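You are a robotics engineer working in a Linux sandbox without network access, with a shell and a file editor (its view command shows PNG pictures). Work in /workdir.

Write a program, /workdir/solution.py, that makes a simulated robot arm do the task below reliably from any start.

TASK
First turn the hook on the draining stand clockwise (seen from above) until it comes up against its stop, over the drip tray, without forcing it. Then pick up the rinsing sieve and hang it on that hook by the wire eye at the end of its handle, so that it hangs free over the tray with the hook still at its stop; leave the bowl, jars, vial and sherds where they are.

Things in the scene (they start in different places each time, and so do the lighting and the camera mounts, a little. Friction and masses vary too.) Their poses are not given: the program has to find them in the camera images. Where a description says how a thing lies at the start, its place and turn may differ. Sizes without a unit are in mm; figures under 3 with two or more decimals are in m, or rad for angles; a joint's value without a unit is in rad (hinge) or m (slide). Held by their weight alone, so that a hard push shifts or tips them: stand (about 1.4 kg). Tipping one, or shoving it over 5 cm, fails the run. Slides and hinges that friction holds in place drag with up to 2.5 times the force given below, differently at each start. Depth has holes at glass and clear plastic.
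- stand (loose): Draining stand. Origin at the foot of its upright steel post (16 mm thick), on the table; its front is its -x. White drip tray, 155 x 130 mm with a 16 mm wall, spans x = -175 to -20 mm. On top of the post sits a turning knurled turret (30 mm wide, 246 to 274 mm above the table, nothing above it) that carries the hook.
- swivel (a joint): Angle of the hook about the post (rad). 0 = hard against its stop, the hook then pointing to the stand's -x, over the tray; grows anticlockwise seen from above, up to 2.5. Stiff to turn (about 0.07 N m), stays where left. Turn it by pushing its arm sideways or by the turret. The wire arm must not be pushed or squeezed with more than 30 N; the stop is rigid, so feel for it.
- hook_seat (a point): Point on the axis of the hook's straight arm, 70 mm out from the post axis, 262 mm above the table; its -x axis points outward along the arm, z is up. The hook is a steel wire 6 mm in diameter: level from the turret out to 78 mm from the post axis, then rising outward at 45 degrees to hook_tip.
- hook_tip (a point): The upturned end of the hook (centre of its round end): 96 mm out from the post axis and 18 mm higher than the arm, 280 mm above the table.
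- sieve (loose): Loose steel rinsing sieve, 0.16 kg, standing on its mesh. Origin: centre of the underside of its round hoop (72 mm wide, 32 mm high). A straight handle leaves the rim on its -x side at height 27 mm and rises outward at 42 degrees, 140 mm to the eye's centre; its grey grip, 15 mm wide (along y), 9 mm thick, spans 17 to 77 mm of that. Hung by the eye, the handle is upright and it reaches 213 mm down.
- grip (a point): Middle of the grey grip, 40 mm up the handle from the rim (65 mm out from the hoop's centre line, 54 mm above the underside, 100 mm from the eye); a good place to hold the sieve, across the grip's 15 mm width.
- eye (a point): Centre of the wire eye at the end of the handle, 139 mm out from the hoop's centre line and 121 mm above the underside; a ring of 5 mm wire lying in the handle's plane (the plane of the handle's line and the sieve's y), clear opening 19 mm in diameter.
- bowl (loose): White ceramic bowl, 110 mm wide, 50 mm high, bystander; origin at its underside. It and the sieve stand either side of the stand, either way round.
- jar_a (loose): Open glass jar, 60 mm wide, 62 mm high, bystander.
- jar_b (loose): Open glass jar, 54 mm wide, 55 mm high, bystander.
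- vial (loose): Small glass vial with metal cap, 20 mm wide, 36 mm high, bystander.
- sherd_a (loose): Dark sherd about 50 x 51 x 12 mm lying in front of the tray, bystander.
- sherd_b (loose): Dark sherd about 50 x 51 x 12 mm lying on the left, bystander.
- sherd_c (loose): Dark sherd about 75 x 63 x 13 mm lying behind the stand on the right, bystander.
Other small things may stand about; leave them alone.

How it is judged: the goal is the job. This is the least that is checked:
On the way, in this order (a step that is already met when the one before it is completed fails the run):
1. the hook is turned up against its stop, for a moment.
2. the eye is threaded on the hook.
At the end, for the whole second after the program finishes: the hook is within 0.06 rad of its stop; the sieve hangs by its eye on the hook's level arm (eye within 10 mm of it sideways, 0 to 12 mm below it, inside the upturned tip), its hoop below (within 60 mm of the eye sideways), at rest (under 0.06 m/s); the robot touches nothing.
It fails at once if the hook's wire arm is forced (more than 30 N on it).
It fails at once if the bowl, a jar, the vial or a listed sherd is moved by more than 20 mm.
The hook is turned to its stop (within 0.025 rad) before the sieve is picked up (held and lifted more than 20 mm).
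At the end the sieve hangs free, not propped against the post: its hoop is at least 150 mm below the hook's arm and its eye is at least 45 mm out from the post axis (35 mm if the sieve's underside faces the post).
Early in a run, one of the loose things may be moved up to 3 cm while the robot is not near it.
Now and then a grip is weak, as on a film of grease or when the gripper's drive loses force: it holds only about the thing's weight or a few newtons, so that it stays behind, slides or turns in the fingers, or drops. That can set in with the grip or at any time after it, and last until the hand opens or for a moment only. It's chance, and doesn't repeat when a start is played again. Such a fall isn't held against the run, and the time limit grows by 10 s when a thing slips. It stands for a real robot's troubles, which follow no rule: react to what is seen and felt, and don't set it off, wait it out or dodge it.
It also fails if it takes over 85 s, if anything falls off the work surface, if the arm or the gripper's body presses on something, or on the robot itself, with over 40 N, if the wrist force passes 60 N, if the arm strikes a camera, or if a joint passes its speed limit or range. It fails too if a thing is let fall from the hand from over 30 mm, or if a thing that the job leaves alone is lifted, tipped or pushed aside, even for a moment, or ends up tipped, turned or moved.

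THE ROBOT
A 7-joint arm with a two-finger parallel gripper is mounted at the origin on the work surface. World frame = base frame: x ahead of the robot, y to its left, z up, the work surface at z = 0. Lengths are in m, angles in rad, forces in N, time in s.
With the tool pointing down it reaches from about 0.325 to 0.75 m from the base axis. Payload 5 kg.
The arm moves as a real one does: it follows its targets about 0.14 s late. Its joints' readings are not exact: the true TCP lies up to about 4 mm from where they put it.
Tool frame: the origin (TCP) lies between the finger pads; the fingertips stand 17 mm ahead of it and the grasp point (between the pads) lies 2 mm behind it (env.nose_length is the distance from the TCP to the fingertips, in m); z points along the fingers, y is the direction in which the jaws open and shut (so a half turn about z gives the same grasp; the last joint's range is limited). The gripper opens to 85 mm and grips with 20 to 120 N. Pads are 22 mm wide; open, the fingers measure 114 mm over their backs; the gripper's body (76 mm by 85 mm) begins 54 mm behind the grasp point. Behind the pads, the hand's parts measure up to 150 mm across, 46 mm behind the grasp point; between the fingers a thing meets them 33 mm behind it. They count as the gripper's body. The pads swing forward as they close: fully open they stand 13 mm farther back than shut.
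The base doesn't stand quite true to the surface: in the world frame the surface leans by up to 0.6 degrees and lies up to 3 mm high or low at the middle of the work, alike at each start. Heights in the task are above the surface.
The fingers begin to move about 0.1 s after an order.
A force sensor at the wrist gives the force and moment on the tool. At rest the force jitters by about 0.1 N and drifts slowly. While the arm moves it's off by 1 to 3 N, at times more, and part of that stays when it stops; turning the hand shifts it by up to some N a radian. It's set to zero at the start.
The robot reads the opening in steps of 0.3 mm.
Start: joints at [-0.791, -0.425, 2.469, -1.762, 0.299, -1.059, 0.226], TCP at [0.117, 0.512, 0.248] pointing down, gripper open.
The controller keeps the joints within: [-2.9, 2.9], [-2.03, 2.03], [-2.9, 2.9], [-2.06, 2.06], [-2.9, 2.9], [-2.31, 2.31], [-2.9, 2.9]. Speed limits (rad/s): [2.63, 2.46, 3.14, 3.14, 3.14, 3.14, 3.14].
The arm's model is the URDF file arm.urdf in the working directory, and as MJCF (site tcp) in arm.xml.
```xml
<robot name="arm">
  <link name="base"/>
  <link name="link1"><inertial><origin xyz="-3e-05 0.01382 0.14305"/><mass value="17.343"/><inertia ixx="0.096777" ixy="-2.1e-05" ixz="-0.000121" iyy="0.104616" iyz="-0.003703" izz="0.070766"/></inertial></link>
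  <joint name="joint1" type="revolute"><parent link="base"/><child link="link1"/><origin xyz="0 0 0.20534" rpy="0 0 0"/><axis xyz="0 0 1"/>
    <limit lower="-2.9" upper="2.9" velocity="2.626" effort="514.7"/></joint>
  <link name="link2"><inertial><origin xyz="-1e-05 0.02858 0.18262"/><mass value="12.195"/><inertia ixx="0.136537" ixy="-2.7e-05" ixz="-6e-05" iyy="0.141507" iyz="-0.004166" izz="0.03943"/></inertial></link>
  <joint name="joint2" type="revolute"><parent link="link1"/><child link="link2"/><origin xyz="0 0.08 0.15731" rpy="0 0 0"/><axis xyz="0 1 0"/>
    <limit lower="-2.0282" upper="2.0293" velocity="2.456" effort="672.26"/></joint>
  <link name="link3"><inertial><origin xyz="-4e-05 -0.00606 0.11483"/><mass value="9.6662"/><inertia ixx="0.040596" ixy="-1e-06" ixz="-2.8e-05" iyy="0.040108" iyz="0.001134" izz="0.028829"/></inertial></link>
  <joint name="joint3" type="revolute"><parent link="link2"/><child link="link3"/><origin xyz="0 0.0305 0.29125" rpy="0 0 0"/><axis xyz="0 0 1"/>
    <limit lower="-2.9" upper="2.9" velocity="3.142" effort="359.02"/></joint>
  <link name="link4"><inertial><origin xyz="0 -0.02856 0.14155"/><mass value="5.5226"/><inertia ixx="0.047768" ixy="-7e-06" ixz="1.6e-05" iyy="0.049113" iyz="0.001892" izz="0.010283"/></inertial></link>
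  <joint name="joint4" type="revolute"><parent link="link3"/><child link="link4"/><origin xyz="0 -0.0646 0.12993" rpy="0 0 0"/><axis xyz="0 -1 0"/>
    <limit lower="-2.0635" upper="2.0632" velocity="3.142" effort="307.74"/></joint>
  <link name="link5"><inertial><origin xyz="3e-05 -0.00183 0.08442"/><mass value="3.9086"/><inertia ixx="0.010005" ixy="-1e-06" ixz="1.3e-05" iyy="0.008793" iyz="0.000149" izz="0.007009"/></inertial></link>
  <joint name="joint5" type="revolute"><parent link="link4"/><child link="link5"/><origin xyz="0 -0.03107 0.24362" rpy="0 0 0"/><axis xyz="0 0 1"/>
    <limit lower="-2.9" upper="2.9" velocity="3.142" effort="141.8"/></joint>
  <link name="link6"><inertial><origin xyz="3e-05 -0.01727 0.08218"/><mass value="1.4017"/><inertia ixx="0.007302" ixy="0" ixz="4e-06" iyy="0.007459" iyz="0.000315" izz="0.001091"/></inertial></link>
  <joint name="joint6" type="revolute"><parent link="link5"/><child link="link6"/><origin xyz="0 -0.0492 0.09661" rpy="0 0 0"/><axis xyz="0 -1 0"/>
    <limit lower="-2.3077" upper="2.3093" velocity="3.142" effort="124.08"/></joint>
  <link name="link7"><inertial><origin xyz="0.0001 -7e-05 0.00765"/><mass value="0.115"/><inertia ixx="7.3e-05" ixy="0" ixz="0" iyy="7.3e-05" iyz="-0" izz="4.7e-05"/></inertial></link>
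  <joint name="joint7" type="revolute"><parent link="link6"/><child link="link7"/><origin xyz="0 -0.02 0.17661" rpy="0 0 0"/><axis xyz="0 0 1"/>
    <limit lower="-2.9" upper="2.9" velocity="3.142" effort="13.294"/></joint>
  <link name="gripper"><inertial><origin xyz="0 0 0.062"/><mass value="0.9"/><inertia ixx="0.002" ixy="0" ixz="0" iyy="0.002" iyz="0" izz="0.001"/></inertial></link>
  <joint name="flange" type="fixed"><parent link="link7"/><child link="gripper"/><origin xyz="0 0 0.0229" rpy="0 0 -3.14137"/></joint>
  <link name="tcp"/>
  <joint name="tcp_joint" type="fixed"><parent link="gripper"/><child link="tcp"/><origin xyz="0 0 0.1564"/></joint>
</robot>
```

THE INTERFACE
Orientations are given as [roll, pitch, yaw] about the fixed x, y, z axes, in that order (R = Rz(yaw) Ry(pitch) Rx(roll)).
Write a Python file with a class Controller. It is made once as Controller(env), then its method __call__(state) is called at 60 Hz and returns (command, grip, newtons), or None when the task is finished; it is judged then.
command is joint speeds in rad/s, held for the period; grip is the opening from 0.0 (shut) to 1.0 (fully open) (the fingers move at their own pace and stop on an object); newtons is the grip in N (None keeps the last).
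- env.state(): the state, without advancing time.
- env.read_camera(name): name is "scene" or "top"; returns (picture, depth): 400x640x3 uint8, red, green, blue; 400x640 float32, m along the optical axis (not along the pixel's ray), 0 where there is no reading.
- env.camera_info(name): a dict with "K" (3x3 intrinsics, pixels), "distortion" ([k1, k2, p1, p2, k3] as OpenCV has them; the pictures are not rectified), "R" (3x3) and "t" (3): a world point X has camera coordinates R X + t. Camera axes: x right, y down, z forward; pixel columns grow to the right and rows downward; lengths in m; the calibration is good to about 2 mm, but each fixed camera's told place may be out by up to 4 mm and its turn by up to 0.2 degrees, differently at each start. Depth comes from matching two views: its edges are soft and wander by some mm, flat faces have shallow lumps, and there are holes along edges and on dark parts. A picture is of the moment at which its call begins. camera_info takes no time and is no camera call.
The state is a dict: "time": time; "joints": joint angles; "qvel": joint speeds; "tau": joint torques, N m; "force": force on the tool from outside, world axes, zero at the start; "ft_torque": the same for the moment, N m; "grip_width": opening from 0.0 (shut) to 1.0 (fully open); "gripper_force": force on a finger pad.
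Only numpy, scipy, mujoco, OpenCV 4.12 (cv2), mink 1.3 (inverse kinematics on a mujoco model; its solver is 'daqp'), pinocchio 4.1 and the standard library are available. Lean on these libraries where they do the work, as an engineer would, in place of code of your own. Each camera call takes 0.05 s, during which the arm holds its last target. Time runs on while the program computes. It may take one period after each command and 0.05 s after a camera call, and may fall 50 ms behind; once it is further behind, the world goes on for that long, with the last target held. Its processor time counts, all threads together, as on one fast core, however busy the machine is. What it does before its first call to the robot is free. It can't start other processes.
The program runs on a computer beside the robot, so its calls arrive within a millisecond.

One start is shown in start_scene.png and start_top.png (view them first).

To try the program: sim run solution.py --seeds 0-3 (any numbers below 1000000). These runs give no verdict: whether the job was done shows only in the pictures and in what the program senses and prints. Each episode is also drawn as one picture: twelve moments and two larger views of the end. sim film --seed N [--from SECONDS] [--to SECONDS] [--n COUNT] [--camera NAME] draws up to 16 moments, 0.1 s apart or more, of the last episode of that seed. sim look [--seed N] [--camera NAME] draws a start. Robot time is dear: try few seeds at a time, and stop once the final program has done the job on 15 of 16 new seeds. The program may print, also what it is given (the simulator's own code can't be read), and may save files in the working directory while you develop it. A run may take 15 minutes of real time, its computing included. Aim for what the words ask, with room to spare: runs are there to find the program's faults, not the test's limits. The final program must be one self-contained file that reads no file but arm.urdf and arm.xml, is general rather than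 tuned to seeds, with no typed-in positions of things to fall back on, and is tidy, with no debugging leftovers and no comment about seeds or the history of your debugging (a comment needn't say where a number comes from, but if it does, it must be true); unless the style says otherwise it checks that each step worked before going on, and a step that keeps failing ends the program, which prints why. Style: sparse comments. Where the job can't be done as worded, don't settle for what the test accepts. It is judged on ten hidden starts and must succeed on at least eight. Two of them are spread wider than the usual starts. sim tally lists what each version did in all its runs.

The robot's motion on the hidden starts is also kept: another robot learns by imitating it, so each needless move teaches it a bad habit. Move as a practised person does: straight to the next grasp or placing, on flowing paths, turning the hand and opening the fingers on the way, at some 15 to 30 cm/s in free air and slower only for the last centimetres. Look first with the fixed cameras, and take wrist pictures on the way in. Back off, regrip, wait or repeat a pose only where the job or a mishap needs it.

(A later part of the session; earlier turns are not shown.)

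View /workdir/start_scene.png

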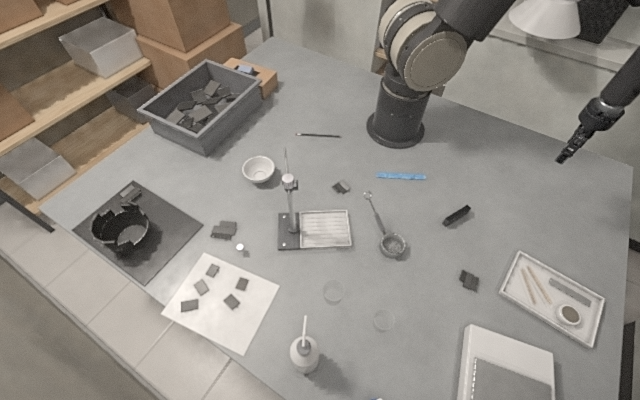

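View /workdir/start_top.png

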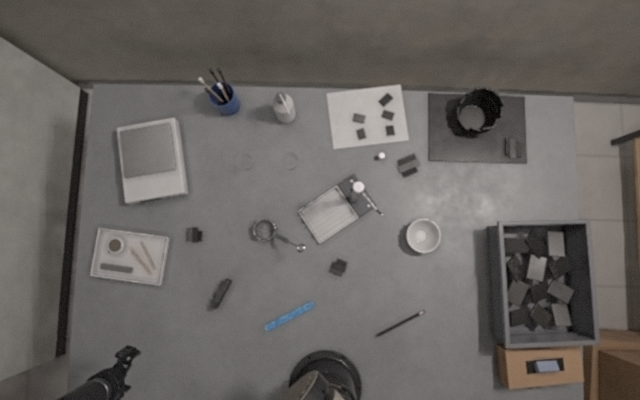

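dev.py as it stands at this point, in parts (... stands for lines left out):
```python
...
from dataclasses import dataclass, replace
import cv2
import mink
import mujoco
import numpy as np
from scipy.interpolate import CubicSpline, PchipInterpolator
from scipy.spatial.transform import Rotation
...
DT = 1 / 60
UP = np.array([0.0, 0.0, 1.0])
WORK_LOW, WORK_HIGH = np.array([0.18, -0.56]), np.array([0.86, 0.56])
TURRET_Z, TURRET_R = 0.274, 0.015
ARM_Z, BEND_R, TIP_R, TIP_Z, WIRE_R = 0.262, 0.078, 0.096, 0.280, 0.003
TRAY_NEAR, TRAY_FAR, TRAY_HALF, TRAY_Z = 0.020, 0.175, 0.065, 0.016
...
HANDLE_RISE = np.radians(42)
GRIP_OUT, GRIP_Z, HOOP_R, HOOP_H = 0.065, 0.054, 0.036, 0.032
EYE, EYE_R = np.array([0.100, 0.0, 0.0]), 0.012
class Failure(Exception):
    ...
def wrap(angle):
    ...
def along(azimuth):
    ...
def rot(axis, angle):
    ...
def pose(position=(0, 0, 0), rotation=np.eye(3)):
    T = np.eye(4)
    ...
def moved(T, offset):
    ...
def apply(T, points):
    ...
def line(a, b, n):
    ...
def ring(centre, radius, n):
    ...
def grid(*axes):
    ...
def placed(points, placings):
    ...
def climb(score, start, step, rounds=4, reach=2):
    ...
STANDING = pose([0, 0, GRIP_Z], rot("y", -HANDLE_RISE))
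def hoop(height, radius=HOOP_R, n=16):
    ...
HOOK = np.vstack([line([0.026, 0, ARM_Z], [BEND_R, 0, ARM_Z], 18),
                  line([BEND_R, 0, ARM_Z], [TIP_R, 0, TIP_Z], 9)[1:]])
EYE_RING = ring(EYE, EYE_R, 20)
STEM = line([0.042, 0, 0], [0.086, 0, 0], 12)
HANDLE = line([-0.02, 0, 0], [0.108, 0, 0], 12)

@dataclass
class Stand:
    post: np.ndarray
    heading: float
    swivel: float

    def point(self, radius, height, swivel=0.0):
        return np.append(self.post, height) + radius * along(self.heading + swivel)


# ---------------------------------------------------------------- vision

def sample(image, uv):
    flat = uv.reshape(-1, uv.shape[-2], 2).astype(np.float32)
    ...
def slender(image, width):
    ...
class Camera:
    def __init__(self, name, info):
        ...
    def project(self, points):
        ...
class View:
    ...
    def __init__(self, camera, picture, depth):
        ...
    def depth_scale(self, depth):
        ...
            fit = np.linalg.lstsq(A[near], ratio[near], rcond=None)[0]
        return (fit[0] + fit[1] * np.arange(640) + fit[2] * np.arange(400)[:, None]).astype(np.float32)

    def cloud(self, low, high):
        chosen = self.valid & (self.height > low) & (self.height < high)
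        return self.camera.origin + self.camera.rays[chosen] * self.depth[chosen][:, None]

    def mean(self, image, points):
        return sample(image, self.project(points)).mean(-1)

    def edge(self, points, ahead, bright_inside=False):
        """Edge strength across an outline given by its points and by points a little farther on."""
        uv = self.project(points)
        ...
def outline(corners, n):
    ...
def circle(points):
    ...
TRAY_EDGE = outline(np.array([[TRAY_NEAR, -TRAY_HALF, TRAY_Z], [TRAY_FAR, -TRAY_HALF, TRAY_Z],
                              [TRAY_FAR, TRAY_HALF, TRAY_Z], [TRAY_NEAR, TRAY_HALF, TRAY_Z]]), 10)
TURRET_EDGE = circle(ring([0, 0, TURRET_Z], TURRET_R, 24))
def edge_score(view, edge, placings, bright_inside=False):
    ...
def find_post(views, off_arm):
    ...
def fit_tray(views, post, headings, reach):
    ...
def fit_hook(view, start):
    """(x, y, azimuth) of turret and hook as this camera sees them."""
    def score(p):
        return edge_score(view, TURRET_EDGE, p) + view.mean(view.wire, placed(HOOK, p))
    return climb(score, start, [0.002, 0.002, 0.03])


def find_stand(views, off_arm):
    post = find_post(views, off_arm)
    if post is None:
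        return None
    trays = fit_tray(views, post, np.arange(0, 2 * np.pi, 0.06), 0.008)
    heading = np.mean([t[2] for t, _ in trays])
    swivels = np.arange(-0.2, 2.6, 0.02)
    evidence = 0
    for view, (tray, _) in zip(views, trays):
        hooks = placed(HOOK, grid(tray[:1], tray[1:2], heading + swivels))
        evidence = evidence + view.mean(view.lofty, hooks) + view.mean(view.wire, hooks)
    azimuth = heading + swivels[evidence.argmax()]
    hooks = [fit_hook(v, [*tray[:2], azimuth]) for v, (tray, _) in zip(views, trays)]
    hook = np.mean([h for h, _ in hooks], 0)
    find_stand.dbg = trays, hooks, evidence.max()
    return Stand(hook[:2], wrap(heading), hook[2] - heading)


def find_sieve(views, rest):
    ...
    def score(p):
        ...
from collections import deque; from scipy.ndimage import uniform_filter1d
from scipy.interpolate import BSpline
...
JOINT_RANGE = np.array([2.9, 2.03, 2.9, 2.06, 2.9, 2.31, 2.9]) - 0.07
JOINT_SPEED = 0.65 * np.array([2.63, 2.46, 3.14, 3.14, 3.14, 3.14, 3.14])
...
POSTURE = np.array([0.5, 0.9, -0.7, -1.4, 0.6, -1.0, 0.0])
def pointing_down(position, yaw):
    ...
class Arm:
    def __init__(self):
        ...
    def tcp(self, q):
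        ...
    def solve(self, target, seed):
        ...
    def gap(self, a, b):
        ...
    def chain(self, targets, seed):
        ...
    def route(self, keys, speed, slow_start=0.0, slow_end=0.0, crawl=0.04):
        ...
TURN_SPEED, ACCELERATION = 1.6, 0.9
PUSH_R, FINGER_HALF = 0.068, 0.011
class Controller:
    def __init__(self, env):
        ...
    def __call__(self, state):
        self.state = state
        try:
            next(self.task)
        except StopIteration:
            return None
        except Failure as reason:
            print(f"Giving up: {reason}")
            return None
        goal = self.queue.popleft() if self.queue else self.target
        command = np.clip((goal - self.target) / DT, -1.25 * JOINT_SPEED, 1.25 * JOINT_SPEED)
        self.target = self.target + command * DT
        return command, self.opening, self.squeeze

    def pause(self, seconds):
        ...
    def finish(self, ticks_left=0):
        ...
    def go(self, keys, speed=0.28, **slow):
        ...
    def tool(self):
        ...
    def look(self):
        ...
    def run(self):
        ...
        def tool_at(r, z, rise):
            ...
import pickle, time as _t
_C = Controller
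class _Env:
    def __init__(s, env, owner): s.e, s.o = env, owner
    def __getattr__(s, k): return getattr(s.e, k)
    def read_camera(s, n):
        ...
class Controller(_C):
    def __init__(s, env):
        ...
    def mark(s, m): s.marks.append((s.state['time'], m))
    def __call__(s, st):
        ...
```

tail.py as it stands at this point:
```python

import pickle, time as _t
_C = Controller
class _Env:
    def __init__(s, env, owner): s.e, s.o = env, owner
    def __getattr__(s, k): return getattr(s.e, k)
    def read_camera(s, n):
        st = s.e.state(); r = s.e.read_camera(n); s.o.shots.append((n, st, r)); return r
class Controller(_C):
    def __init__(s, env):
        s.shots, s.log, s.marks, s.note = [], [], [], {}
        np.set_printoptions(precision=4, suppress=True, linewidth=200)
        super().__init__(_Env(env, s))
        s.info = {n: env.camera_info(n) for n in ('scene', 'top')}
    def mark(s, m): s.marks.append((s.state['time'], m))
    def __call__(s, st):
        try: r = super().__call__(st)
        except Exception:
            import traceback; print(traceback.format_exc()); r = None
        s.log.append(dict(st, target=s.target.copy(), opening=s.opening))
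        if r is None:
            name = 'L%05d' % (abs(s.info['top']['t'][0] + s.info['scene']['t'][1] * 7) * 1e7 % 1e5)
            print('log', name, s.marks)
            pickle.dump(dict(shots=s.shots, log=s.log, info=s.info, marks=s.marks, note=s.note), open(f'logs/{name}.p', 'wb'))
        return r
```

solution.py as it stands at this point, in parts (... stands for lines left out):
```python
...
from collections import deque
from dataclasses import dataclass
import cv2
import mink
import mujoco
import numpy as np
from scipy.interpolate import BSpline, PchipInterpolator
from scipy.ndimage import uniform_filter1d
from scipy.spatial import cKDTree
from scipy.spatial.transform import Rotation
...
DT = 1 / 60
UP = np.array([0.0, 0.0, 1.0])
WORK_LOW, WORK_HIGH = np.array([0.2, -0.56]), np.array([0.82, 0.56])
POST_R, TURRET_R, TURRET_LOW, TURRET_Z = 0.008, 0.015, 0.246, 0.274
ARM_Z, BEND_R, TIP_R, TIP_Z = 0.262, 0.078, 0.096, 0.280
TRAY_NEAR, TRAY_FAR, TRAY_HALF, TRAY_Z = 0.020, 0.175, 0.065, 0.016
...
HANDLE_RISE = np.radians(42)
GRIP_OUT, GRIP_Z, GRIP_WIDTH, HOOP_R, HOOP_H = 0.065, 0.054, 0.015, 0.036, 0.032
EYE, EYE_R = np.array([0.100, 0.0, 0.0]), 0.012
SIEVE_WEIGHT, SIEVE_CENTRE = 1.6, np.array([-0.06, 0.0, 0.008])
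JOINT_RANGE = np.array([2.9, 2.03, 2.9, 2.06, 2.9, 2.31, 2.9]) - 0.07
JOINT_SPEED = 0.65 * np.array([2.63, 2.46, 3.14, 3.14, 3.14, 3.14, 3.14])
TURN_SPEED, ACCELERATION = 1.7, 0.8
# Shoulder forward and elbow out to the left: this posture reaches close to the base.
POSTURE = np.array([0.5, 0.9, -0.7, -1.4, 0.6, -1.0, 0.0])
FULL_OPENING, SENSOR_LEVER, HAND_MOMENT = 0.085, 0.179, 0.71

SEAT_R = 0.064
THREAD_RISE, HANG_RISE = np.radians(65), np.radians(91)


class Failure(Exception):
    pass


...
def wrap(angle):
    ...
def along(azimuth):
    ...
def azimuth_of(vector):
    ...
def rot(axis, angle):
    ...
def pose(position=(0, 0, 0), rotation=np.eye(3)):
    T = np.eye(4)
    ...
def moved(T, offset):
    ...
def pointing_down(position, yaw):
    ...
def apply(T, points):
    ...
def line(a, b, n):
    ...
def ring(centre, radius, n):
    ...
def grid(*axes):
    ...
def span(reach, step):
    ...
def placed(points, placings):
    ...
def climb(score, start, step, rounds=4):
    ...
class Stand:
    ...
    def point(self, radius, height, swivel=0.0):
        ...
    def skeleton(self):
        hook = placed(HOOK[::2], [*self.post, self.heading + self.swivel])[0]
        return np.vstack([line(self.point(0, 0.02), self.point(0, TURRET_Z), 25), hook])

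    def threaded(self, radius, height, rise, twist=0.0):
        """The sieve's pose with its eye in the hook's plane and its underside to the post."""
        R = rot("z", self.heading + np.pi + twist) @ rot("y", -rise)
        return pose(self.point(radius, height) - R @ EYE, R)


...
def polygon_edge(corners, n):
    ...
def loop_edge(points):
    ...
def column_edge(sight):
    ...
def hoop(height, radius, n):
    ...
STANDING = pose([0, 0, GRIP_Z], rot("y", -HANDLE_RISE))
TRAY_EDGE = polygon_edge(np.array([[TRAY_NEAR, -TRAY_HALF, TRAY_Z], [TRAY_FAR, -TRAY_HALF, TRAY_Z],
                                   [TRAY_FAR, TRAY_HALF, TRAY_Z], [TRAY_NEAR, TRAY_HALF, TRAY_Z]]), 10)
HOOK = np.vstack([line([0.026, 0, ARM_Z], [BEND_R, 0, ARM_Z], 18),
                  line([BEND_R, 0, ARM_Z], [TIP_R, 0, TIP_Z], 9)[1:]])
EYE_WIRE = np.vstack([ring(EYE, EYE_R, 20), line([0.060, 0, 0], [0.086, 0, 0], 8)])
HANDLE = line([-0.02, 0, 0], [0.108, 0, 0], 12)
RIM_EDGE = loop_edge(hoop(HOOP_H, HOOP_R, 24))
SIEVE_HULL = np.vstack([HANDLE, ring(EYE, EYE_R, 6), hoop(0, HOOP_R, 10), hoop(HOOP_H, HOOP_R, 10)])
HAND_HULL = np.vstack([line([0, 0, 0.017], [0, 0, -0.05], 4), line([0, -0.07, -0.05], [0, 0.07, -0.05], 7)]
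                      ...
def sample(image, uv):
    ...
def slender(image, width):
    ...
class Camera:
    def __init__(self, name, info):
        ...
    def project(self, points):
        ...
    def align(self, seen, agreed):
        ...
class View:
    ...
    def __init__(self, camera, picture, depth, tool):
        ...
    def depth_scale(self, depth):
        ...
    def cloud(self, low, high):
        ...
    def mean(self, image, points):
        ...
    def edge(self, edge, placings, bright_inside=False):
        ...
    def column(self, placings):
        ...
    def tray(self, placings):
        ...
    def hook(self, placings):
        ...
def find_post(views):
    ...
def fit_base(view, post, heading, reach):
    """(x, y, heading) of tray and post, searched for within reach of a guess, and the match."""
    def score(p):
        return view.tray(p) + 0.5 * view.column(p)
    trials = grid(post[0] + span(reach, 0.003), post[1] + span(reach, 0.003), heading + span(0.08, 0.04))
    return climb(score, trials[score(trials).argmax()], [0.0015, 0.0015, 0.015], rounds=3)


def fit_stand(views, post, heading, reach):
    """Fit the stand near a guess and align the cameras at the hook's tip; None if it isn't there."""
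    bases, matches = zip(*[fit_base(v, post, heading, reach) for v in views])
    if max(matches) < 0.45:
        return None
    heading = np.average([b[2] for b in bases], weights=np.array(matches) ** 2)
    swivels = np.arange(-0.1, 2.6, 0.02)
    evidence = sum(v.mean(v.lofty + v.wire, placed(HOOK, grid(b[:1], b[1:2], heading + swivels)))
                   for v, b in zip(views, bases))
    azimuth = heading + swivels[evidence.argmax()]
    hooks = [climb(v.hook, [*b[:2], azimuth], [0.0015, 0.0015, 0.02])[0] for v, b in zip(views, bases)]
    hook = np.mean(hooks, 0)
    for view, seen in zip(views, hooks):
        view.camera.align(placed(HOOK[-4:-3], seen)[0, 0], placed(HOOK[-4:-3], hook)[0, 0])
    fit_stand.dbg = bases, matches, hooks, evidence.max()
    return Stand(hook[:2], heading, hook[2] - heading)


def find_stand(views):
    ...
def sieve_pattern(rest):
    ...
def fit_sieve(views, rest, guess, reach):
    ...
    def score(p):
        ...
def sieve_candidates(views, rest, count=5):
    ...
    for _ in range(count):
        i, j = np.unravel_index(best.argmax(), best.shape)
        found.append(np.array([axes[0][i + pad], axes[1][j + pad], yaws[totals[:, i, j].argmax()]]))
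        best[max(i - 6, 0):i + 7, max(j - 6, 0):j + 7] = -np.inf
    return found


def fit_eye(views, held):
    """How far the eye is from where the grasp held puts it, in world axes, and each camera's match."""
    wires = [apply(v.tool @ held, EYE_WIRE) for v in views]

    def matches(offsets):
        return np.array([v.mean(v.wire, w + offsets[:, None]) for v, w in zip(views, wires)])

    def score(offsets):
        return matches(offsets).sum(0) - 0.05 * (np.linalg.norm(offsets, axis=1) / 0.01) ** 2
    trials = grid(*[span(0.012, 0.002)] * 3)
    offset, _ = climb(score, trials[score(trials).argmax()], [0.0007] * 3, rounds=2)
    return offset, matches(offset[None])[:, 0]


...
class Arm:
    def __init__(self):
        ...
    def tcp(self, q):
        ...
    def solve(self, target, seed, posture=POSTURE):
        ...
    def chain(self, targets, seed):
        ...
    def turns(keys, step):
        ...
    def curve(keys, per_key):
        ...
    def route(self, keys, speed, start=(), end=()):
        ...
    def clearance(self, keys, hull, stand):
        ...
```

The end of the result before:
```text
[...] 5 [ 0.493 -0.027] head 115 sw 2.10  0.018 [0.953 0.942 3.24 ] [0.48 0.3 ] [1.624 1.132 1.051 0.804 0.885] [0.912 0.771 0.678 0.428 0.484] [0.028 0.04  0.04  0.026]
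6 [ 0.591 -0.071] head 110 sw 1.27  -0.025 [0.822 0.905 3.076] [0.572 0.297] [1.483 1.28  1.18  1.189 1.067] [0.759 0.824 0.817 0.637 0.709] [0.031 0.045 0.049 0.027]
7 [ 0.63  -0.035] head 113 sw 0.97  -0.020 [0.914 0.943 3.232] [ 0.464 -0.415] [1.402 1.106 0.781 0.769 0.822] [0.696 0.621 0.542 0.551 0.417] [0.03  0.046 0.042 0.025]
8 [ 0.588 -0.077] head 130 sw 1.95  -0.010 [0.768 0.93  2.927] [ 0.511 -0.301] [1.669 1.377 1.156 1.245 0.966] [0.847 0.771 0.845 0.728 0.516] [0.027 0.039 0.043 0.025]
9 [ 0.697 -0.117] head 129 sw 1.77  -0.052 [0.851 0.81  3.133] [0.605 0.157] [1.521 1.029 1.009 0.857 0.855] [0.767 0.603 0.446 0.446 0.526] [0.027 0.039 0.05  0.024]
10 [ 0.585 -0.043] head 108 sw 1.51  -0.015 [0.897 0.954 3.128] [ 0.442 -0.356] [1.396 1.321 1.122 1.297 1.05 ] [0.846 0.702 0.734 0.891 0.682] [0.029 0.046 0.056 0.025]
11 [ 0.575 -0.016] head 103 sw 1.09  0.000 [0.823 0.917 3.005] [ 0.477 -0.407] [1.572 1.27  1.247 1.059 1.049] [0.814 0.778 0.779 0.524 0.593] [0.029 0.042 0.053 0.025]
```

```bash
cd /workdir; python3 - <<'E'
s=open('head.py').read()
s=s.replace('''    def point(self, radius, height, swivel=0.0):
        return np.append(self.post, height) + radius * along(self.heading + swivel)
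''','''    @property
    def azimuth(self):
        return self.heading + self.swivel

    def point(self, radius, height, azimuth=None):
        return np.append(self.post, height) + radius * along(self.azimuth if azimuth is None else azimuth)
''').replace("[*self.post, self.heading + self.swivel])[0]","[*self.post, self.azimuth])[0]").replace('rot("z", self.heading + np.pi + twist)','rot("z", self.azimuth + np.pi + twist)')
s=s.replace('''    def mean(self, image, points):''','''    def shows(self, points):
        """Whether the points are mostly free of higher things in front of them."""
        return np.mean(sample(self.height, self.project(points)) > points[:, 2] + 0.07) < 0.2

    def mean(self, image, points):''')
a=s.index("def fit_stand"); b=s.index("def find_stand")
s=s[:a]+'''def fit_hook(views, heading, guesses):
    """The stand, from a guess of (x, y, azimuth) per camera; aligns the cameras at the hook's tip."""
    hooks = [climb(v.hook, guess, [0.0015, 0.0015, 0.02])[0] for v, guess in zip(views, guesses)]
    hook = np.mean(hooks, 0)
    for view, seen in zip(views, hooks):
        view.camera.align(placed(HOOK[-4:-3], seen)[0, 0], placed(HOOK[-4:-3], hook)[0, 0])
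    fit_hook.dbg = hooks
    return Stand(hook[:2], heading, hook[2] - heading)


def fit_stand(views, post, heading, reach):
    """The stand, searched for within reach of a guess; None if it isn't there."""
    fits = [(v, *fit_base(v, post, heading, reach)) for v in views]
    fit_stand.dbg = [f[1:] for f in fits]
    fits = [f for f in fits if f[2] > 0.6]
    if not fits:
        return None
    views, bases, matches = zip(*fits)
    heading = np.average([b[2] for b in bases], weights=np.array(matches) ** 2)
    azimuths = heading + np.arange(-0.1, 2.6, 0.02)
    evidence = sum(v.mean(v.lofty + v.wire, placed(HOOK, grid(b[:1], b[1:2], azimuths)))
                   for v, b in zip(views, bases))
    return fit_hook(views, heading, [[*b[:2], azimuths[evidence.argmax()]] for b in bases])


'''+s[b:]
s=s.replace('''def fit_eye(''','''def find_sieve(views):
    fits = [fit_sieve(views, STANDING, guess, 0.005) for guess in sieve_candidates(views, STANDING)]
    sieve, match = max(fits, key=lambda fit: fit[1])
    find_sieve.dbg = [(f[0][:2, 3], f[1]) for f in fits]
    return sieve if match > SIEVE_MATCH else None


def fit_hanging(views, stand):
    """How well the sieve is seen hanging on the hook's arm."""
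    def match(trial):
        sieve = stand.threaded(trial[0], ARM_Z - 0.0065, HANG_RISE + trial[1], trial[2])
        return np.mean([v.mean(v.lofty, apply(sieve, HANDLE)) + v.mean(v.wire, apply(sieve, EYE_WIRE))
                        + v.edge([apply(sieve, p) for p in RIM_EDGE], [0, 0, 0])[0] for v in views])
    views = views[:1]
    trials = grid(np.arange(0.046, 0.08, 0.004), span(0.06, 0.03), span(0.5, 0.25))
    values = [match(trial) for trial in trials]
    return trials[np.argmax(values)], max(values)


def fit_eye(''')
s=s.replace("SEAT_R = 0.064\n","SIEVE_MATCH = 1.15\nPUSH_R, NUDGE_R, FINGER_TO_WIRE, SEAT_R = 0.072, 0.088, 0.014, 0.064\n")
open('head.py','w').write(s)
E
cat > ctl.py <<'E'

    def bridge(self, leaving, arriving, hull, stand, safe_height):
        """Keys that join two key sequences by the first of these that clears the stand:
        directly, round the robot's side of the post, or over it. None if none does."""
        def between(share):
            return leaving[-1] + share * (arriving[0] - leaving[-1])

        def shifted(q, position):
            return self.solve(pose(position, self.tcp(q)[:3, :3]), q)
        a, b = self.tcp(leaving[-1])[:3, 3], self.tcp(arriving[0])[:3, 3]
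        near_side = azimuth_of(-stand.post)
        sides = [wrap(azimuth_of(p[:2] - stand.post) - near_side) for p in (a, b)]

        def detours():
            yield []
            for radius in (0.16, 0.19) if a[2] < TURRET_Z else ():
                vias = []
                for share in (0.25, 0.5, 0.75):
                    p = a + share * (b - a)
                    out = max(radius, np.linalg.norm(p[:2] - stand.post))
                    vias.append(shifted(between(share), stand.point(out, p[2], near_side + np.interp(share, [0, 1], sides))))
                yield vias
            for shares in ((0.6,), (0.3, 0.7), (0, 1)):
                yield [shifted(between(s), [*(a + s * (b - a))[:2], safe_height]) for s in shares]
        for vias in detours():
            if all(q is not None for q in vias):
                keys = [*leaving, *vias, *arriving]
                if self.clearance(keys[len(leaving) - 1:len(keys) - len(arriving) + 2], hull, stand) > 0.03:
                    return keys
        return None


# ---------------------------------------------------------------- the job

class Controller:
    """The job is a generator that advances once per tick while queued joint targets play out."""

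    def __init__(self, env):
        self.env, self.arm = env, Arm()
        self.cameras = [Camera(name, env.camera_info(name)) for name in ("scene", "top")]
        self.state = env.state()
        self.target = self.state["joints"].copy()
        self.queue = deque()
        self.opening, self.squeeze = FULL_OPENING, 20.0
        self.stand = self.held = None
        self.loads = deque(maxlen=40)
        self.job = self.run()

    def __call__(self, state):
        self.state = state
        self.feel()
        try:
            next(self.job)
        except StopIteration:
            return None
        except Failure as reason:
            print(f"Giving up: {reason}")
            return None
        goal = self.queue.popleft() if self.queue else self.target
        command = np.clip((goal - self.target) / DT, -1.2 * JOINT_SPEED, 1.2 * JOINT_SPEED)
        self.target = self.target + command * DT
        return command, self.opening / FULL_OPENING, self.squeeze

    # ------------------------------------------------------------ senses

    def feel(self):
        """Record the wrist force and the wrist moment less that of the hand's and the sieve's weight."""
        tool = self.arm.tcp(self.state["joints"])
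        weight = HAND_MOMENT * tool[:3, 2]
        if self.held is not None:
            weight = weight + SIEVE_WEIGHT * tool[:3, :3] @ (apply(self.held, SIEVE_CENTRE) + SENSOR_LEVER * UP)
        self.loads.append(np.append(self.state["force"], self.state["ft_torque"] - np.cross(UP, weight)))

    def load(self):
        return np.mean(list(self.loads)[-3:], 0)

    def jolt(self):
        """Sizes of the recent change in force and in moment."""
        change = self.load() - np.median(self.loads, 0)
        return np.linalg.norm(change[:3]), np.linalg.norm(change[3:])

    def bumped(self):
        return self.jolt()[0] > 9

    def touched(self):
        force, moment = self.jolt()
        return force > 4 or moment > 0.2

    def width(self):
        return self.state["grip_width"] * FULL_OPENING

    def slipped(self):
        return abs(self.width() - GRIP_WIDTH) > 0.004

    def look(self, count=2, spacing=1):
        """Views from the scene camera and then the top one; spacing them keeps a move smooth."""
        views = []
        for camera in self.cameras[:count]:
            if views:
                yield from self.pause(spacing * DT)
            tool = self.arm.tcp(self.env.state()["joints"])
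            views.append(View(camera, *self.env.read_camera(camera.name), tool))
        yield
        return views

    # ------------------------------------------------------------ moves

    def pause(self, seconds):
        for _ in range(round(seconds / DT)):
            yield

    def go(self, keys, speed=0.29, **stretches):
        self.queue = deque(self.arm.route([self.target, *keys], speed, **stretches))

    def steer(self, keys, speed=0.29, **stretches):
        """Blend what is left of the move into the end of another one."""
        old, new = np.array(self.queue), self.arm.route(keys, speed, **stretches)
        new = np.pad(new, ((len(old), 0), (0, 0)), "edge")[-len(old):]
        share = np.clip(np.arange(len(old)) / min(30, len(old) - 1), 0, 1)[:, None]
        self.queue = deque(old + (new - old) * share ** 2 * (3 - 2 * share))

    def follow(self, stop=lambda: False, until=lambda: False):
        """Play the move to its end or until the given moment; halts and returns False if stop fires."""
        while self.queue and not until():
            if stop():
                self.queue = deque([self.state["joints"]])
                yield
                return False
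            yield
        return True

    def nearer_than(self, distance, point):
        return lambda: np.linalg.norm(self.arm.tcp(self.target)[:3, 3] - point) < distance

    def shifts(self, *offsets):
        """Keys that shift the hand from where it is by each of the offsets, as far as it reaches."""
        here = self.arm.tcp(self.target)
        keys = [self.arm.solve(moved(here, offset), self.target) for offset in offsets]
        return [q for q in keys if q is not None]

    def withdraw(self, distance):
        """Draw the hand back along its fingers, and upward."""
        back = -distance * self.arm.tcp(self.target)[:3, 2]
        self.go(self.shifts(0.5 * back, 0.8 * back + 0.4 * distance * UP), 0.2)
        yield from self.follow()

    # ------------------------------------------------------------ plans

    def push_keys(self, radius, wrist):
        """Down beside the hook's arm, then round the post to a little past the stop."""
        stand = self.stand
        first = stand.azimuth + 0.036 / radius
        last = stand.heading + (FINGER_TO_WIRE - 0.010) / radius
        places = [stand.point(radius, ARM_Z + 0.004 + up, first) for up in (0.10, 0.035)]
        places += [stand.point(radius, ARM_Z + 0.004, a) for a in np.linspace(first, last, 3 + int(4 * (first - last)))]
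        keys = self.arm.chain([pointing_down(p, stand.heading - np.pi / 2) for p in places], POSTURE)
        if keys is None:
            raise Failure("the hook is out of reach")
        return min(self.arm.turns(keys, np.pi), key=lambda k: abs(k[0, 6] - wrist)), radius * (first - last)

    def unfolding_keys(self, goal):
        """Keys that hold the hand near a straight line while the shoulder swings over to the working posture."""
        a, b = self.arm.tcp(self.target), self.arm.tcp(goal)
        keys = []
        for share in (0.25, 0.5, 0.75):
            q = self.target + share * (goal - self.target)
            place = a[:3, 3] + share * (b[:3, 3] - a[:3, 3])
            place[2] = b[2, 3]
            solved = self.arm.solve(pointing_down(place, azimuth_of(self.arm.tcp(q)[:3, 0])), q, posture=q)
            keys.append(q if solved is None else solved)
        return keys

    def thread_keys(self, held, offset=np.zeros(3)):
        """Keys that bring the eye before the tip and slide it down the wire while the handle comes upright.

        Where the arm can't reach that, the sieve is twisted a little about the vertical."""
        stations = [(TIP_R + d, TIP_Z + d, 0) for d in (0.021, 0.011, 0.002)]
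        stations += [(BEND_R + 0.010, ARM_Z + 0.010, 0.1), (BEND_R + 0.001, ARM_Z + 0.001, 0.4),
                     (BEND_R - 0.007, ARM_Z - 0.001, 0.75), (SEAT_R, ARM_Z - 0.003, 1)]
        for twist in (0, -0.2, 0.2, -0.4, 0.4, -0.6, 0.6):
            tools = [moved(self.stand.threaded(r, z, THREAD_RISE + share * (HANG_RISE - THREAD_RISE), twist)
                           @ np.linalg.inv(held), offset) for r, z, share in stations]
            gate = moved(tools[0], 0.05 * along(self.stand.azimuth) + 0.015 * UP)
            away = moved(tools[-1], -0.04 * tools[-1][:3, 2])
            versions = self.arm.turns(self.arm.chain([gate, *tools, away], POSTURE), 2 * np.pi)
            if versions:
                return versions[0][:-1]
        return None

    def grasp_keys(self, sieve, seed):
        grasp = pointing_down(sieve[:3, 3] - 0.001 * UP, azimuth_of(sieve[:3, 0]))
        return self.arm.turns(self.arm.chain([moved(grasp, up * UP) for up in (0.14, 0.05, 0)], seed), np.pi)

    def best_grasp(self, sieve, wrist):
        """Of the two ways round of the jaws, the one that turns the wrist least on the way to the hook."""
        options = []
        for keys in self.grasp_keys(sieve, POSTURE):
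            threading = self.thread_keys(np.linalg.inv(self.arm.tcp(keys[-1])) @ sieve)
            if threading is not None:
                options.append((abs(keys[0, 6] - wrist) + 1.5 * abs(threading[0, 6] - keys[0, 6]), keys))
        if not options:
            raise Failure("the arm can't take the sieve from where it lies to the hook")
        return min(options, key=lambda option: option[0])[1]

    def bridge(self, leaving, arriving):
        hull, safe_height = HAND_HULL, TIP_Z + 0.07
        if self.held is not None:
            hull, safe_height = np.vstack([hull, apply(self.held, SIEVE_HULL)]), TIP_Z + 0.14
        keys = self.arm.bridge([self.target, *leaving], arriving, hull, self.stand, safe_height)
        if keys is None:
            raise Failure("there is no clear way past the stand")
        return keys[1:]

    # ------------------------------------------------------------ steps

    def survey(self):
        for _ in range(3):
            views = yield from self.look()
            self.stand = find_stand(views)
            if self.stand is not None:
                return views
        raise Failure("the stand is not to be seen")

    def search_sieve(self, views=None):
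        for _ in range(3):
            views = views or (yield from self.look())
            sieve, views = find_sieve(views), None
            self.mark(('sieve', find_sieve.dbg))
            if sieve is not None:
                return sieve
            yield from self.pause(0.4)
        raise Failure("the sieve is not to be seen standing on the table")

    def check_stand(self, views):
        views = [v for v in views if v.shows(self.stand.skeleton()[-16:])]
        self.stand = fit_stand(views, self.stand.post, self.stand.heading, 0.012) or self.stand
        self.mark(('stand', len(views), self.stand, fit_stand.dbg, fit_hook.dbg))

    def turn_hook(self, radius, leaving=None):
        """Sweep the hook's arm round with the shut fingers until the stop is felt. Ends against the stop."""
        def plan(start, wrist):
            keys, sweep = self.push_keys(radius, wrist)
            return keys, dict(end=[(sweep + 0.03, 0.11), (0.019, 0.022)])
        start = self.target
        keys, stretches = plan(start, start[6])
        lead = self.unfolding_keys(keys[0]) if leaving is None else self.bridge(leaving, keys)[:-len(keys)]
        self.go([*lead, *keys], **stretches)
        self.opening, self.squeeze = 0.0, 20.0

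        # The stand may have been moved since it was seen.
        yield from self.follow(until=self.nearer_than(0.17, self.stand.point(0, TURRET_Z)))
        view, = yield from self.look(1)
        base, match = fit_base(view, self.stand.post, self.stand.heading, 0.036)
        self.mark(('relook', base, match))
        if match > 0.6 and np.linalg.norm(base[:2] - self.stand.post) > 0.007:
            yield
            self.stand = fit_stand([view], base[:2], base[2], 0.003) or self.stand
            keys, stretches = plan(start, keys[0, 6])
            self.steer([start, *lead, *keys], **stretches)
        clear = yield from self.follow(self.bumped, self.nearer_than(0.03, self.arm.tcp(keys[2])[:3, 3]))
        if not clear:
            return

        # The wrist moment shows a sideways push on the fingertips far better than the wrist force does.
        rest, pushes = np.median(self.loads, 0)[3:], deque(maxlen=30)
        near_stop = self.nearer_than(0.018, self.arm.tcp(keys[-1])[:3, 3])

        def at_stop():
            pushes.append((self.load()[3:] - rest) @ along(self.stand.heading) / SENSOR_LEVER)
            drag = np.median(pushes)
            return self.bumped() or near_stop() and (pushes[-1] > 3.3 or drag > 0.6 and pushes[-1] > drag + 0.9)
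        felt = not (yield from self.follow(at_stop))
        self.mark(('felt', felt, np.median(pushes), pushes[-1], np.linalg.norm(self.arm.tcp(self.state['joints'])[:3, 3] - self.arm.tcp(keys[-1])[:3, 3])))
        self.stand = Stand(self.stand.post, self.stand.heading, 0.0)

    def leaving_hook(self):
        aside = 0.012 * along(self.stand.heading + np.pi / 2)
        return self.shifts(aside, aside + 0.035 * UP, aside + 0.08 * UP)

    def fetch(self, sieve, leaving):
        """Go and grip the sieve, checking it and the hook on the way. Returns the grasp's keys, or None."""
        start, keys = self.target, self.best_grasp(sieve, self.target[6])
        lead = self.bridge(leaving, keys)[:-len(keys)]
        gently = dict(end=[(0.005, 0.05)])
        self.go([*lead, *keys], **gently)
        yield from self.follow(until=self.nearer_than(0.2, sieve[:3, 3]))
        self.opening = 0.055
        views = yield from self.look(spacing=6)
        placing = [*sieve[:2, 3], azimuth_of(sieve[:3, 0])]
        seeing = [v for v in views if v.shows(apply(sieve, SIEVE_HULL))]
        if seeing:
            seen, match = fit_sieve(seeing, STANDING, placing, 0.035)
            self.mark(('resieve', len(seeing), seen[:2, 3] - sieve[:2, 3], match))
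            versions = self.grasp_keys(seen, keys[0]) if match > SIEVE_MATCH else []
            if versions and np.linalg.norm(seen[:3, 3] - sieve[:3, 3]) > 0.004:
                sieve, keys = seen, min(versions, key=lambda k: abs(k[0, 6] - keys[0, 6]))
                self.steer([start, *lead, *keys], **gently)
        yield
        self.check_stand(views)
        if self.stand.swivel > 0.06:
            self.queue = deque([self.target])
            return None
        if not (yield from self.follow(self.bumped, lambda: len(self.queue) < 4)):
            return None

        self.opening, self.squeeze = 0.0, 60.0
        for _ in range(60):
            yield
            if self.state["gripper_force"] > 40:
                break
        yield from self.pause(0.08)
        self.mark(('grip', self.width()))
        if self.slipped():
            return None
        self.held = np.linalg.inv(self.arm.tcp(self.state["joints"])) @ sieve
        return keys

    def hang(self, grasp):
        """Carry the sieve to the hook and thread it. Returns whether the eye came to its seat."""
        keys = self.thread_keys(self.held)
        if keys is None:
            return False
        lift = self.shifts(0.05 * UP, 0.15 * UP)
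        self.go(self.bridge(lift, keys[:2]), end=[(0.005, 0.08)])
        for _ in range(3):
            if not (yield from self.follow(lambda: self.slipped() or self.bumped())):
                return False
            yield from self.pause(0.1)
            self.mark('prethread')
            views = yield from self.look()
            stand = self.stand
            seeing = [v for v in views if v.shows(stand.skeleton()[-16:])]
            self.stand = fit_hook(seeing, stand.heading, [[*stand.post, stand.azimuth]] * len(seeing))
            offset, matches = fit_eye(views, self.held)
            self.mark(('eye', len(seeing), self.stand, fit_hook.dbg, offset, matches))
            self.note['eye'] = (self.stand, self.held, offset, [c.shift for c in self.cameras], len(self.shots))
            if matches.min() < 0.15:
                return False
            # The miss may lie in the grasp or in the arm's readings: half of it is laid to each.
            held = moved(self.held, views[0].tool[:3, :3].T @ offset / 2)
            keys = self.thread_keys(held, -offset / 2)
            if keys is None:
                return False
            self.go(keys[2:], 0.06)
            path = [self.target, *self.queue]
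            seated = yield from self.follow(lambda: self.touched() or self.slipped())
            self.mark(('seated', seated, self.jolt()))
            if seated:
                return True
            reached = np.linalg.norm(path - self.target, axis=1).argmin()
            self.go(path[:reached + 1][::-1][::6] + path[:1], 0.06)
        return False

    def run(self):
        views = yield from self.survey()
        self.mark(('survey', self.stand))
        sieve = yield from self.search_sieve(views)
        yield from self.turn_hook(PUSH_R)
        grasp = yield from self.fetch(sieve, self.leaving_hook())
        if grasp is None:
            raise Failure("no grasp")
        if not (yield from self.hang(grasp)):
            raise Failure("no hang")
        yield from self.pause(0.1)
        self.opening, self.held = 0.045, None
        yield from self.pause(0.3)
        yield from self.withdraw(0.1)
        for _ in range(3):
            views = yield from self.look()
            self.mark(('hanging', fit_hanging(views, self.stand)))
        self.check_stand(views)
E
sed -i "s/print('log', name, s.marks)/print('log', name); [print('%.2f' % t, str(m).replace('np.float64','').replace('array','').replace('np.float32','')) for t, m in s.marks]/; s/marks=s.marks, note=s.note/note={k: [x.__dict__ if isinstance(x, Stand) else x for x in v] for k, v in s.note.items()}/" tail.py
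cat head.py ctl.py tail.py > dev.py; sim run dev.py --seeds 0-1 --film
```

```text
seed 0: ran (10.89 s, 0.19 s of it while the program computed)
  peaks (forces smoothed over 0.04 s; joint_speed as a share of its limit): {'wrist_N': 11.42, 'joint_speed': 0.44}
  printed:
    Giving up: no hang
    log L95854
    0.21 ('survey', Stand(post=([0.5553, 0.0104]), heading=(1.8070403057803381), swivel=(1.8825000000000003)))
    0.21 ('sieve', [(([ 0.485, -0.242]), (1.448226699686334)), (([ 0.776, -0.466]), (1.031567901621804)), (([0.555, 0.02 ]), (1.040369711578673))])
    2.62 ('relook', ([0.553 , 0.0145, 1.8145]), (0.7961699464653309))
    5.86 ('felt', True, (1.3347499727010588), (2.870052922716018), (0.011787469796855396))
    7.88 ('resieve', 1, ([0.006 , 0.0185]), (1.521309833716173))
    7.89 ('stand', 2, Stand(post=([0.5547, 0.0112]), heading=(1.8121128835045), swivel=(0.0)), [(([0.5538, 0.0145, 1.822 ]), (0.7659871944523761)), (([0.5549, 0.0108, 1.8033]), (0.812534875061959))], [([0.5555, 0.0132, 1.8371]), ([0.554 , 0.0091, 1.7871])])
    9.57 ('grip', 0.013705503512880563)
seed 1: ran (17.0 s, 0.22 s of it while the program computed)
  peaks (forces smoothed over 0.04 s; joint_speed as a share of its limit): {'wrist_N': 7.37, 'joint_speed': 0.47}
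  printed:
    log L54266
    0.18 ('survey', Stand(post=([ 0.6782, -0.0939]), heading=(2.354537242839463), swivel=(1.2887500000000003)))
    0.18 ('sieve', [(([0.5415, 0.251 ]), (1.4511106221017673)), (([ 0.6515, -0.1105]), (0.8841035433069427)), (([ 0.703, -0.07 ]), (0.8884766078543705))])
    3.13 ('relook', ([ 0.6763, -0.092 ,  2.362 ]), (0.8888271074925964))
    5.80 ('felt', True, (1.0169554473262576), (2.0263175522020664), (0.015042173532726846))
    7.82 ('resieve', 1, ([-0.009, -0.018]), (1.6955094681862928))
    7.83 ('stand', 2, Stand(post=([ 0.679 , -0.0948]), heading=(2.3526153365416596), swivel=(0.008750000000000036)), [(([ 0.6775, -0.0924,  2.3545]), (0.9075179486113596)), (([ 0.6801, -0.0954,  2.3508]), (0.9305122648530464))], [([ 0.6782, -0.0937,  2.3651]), ([ 0.6797, -0.0959,  2.3576])])
    9.32 ('grip', 0.014010070257611243)
    11.65 prethread
    11.78 ('eye', 2, Stand(post=([ 0.6791, -0.0942]), heading=(2.3526153365416596), swivel=(0.009999999999999787)), [([ 0.6795, -0.0939,  2.3664]), ([ 0.6786, -0.0944,  2.3589])], ([-0.0016,  0.0087, -0.002 ]), ([0.5735, 0.5854], dtype=float32))
    13.93 ('seated', True, ((0.19823011407248092), (0.04925336628213623)))
    15.37 ('hanging', (([0.062, 0.   , 0.   ]), (2.1306074145289067)))
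    15.50 ('hanging', (([0.062, 0.06 , 0.   ]), (2.1615588013895364)))
    15.63 ('hanging', (([0.062, 0.06 , 0.   ]), (2.139935611965546)))
    15.63 ('stand', 2, Stand(post=([ 0.6786, -0.0943]), heading=(2.355646543551004), swivel=(0.0)), [(([ 0.6779, -0.0934,  2.3601]), (0.8786736440534824)), (([ 0.6802, -0.0953,  2.3489]), (0.7132950617177675))], [([ 0.6791, -0.0945,  2.3656]), ([ 0.6781, -0.0942,  2.3456])])
seed 0 drawn, picture: /workdir/pics/film_15_0.png
seed 1 drawn, picture: /workdir/pics/film_15_1.png
2 run
```

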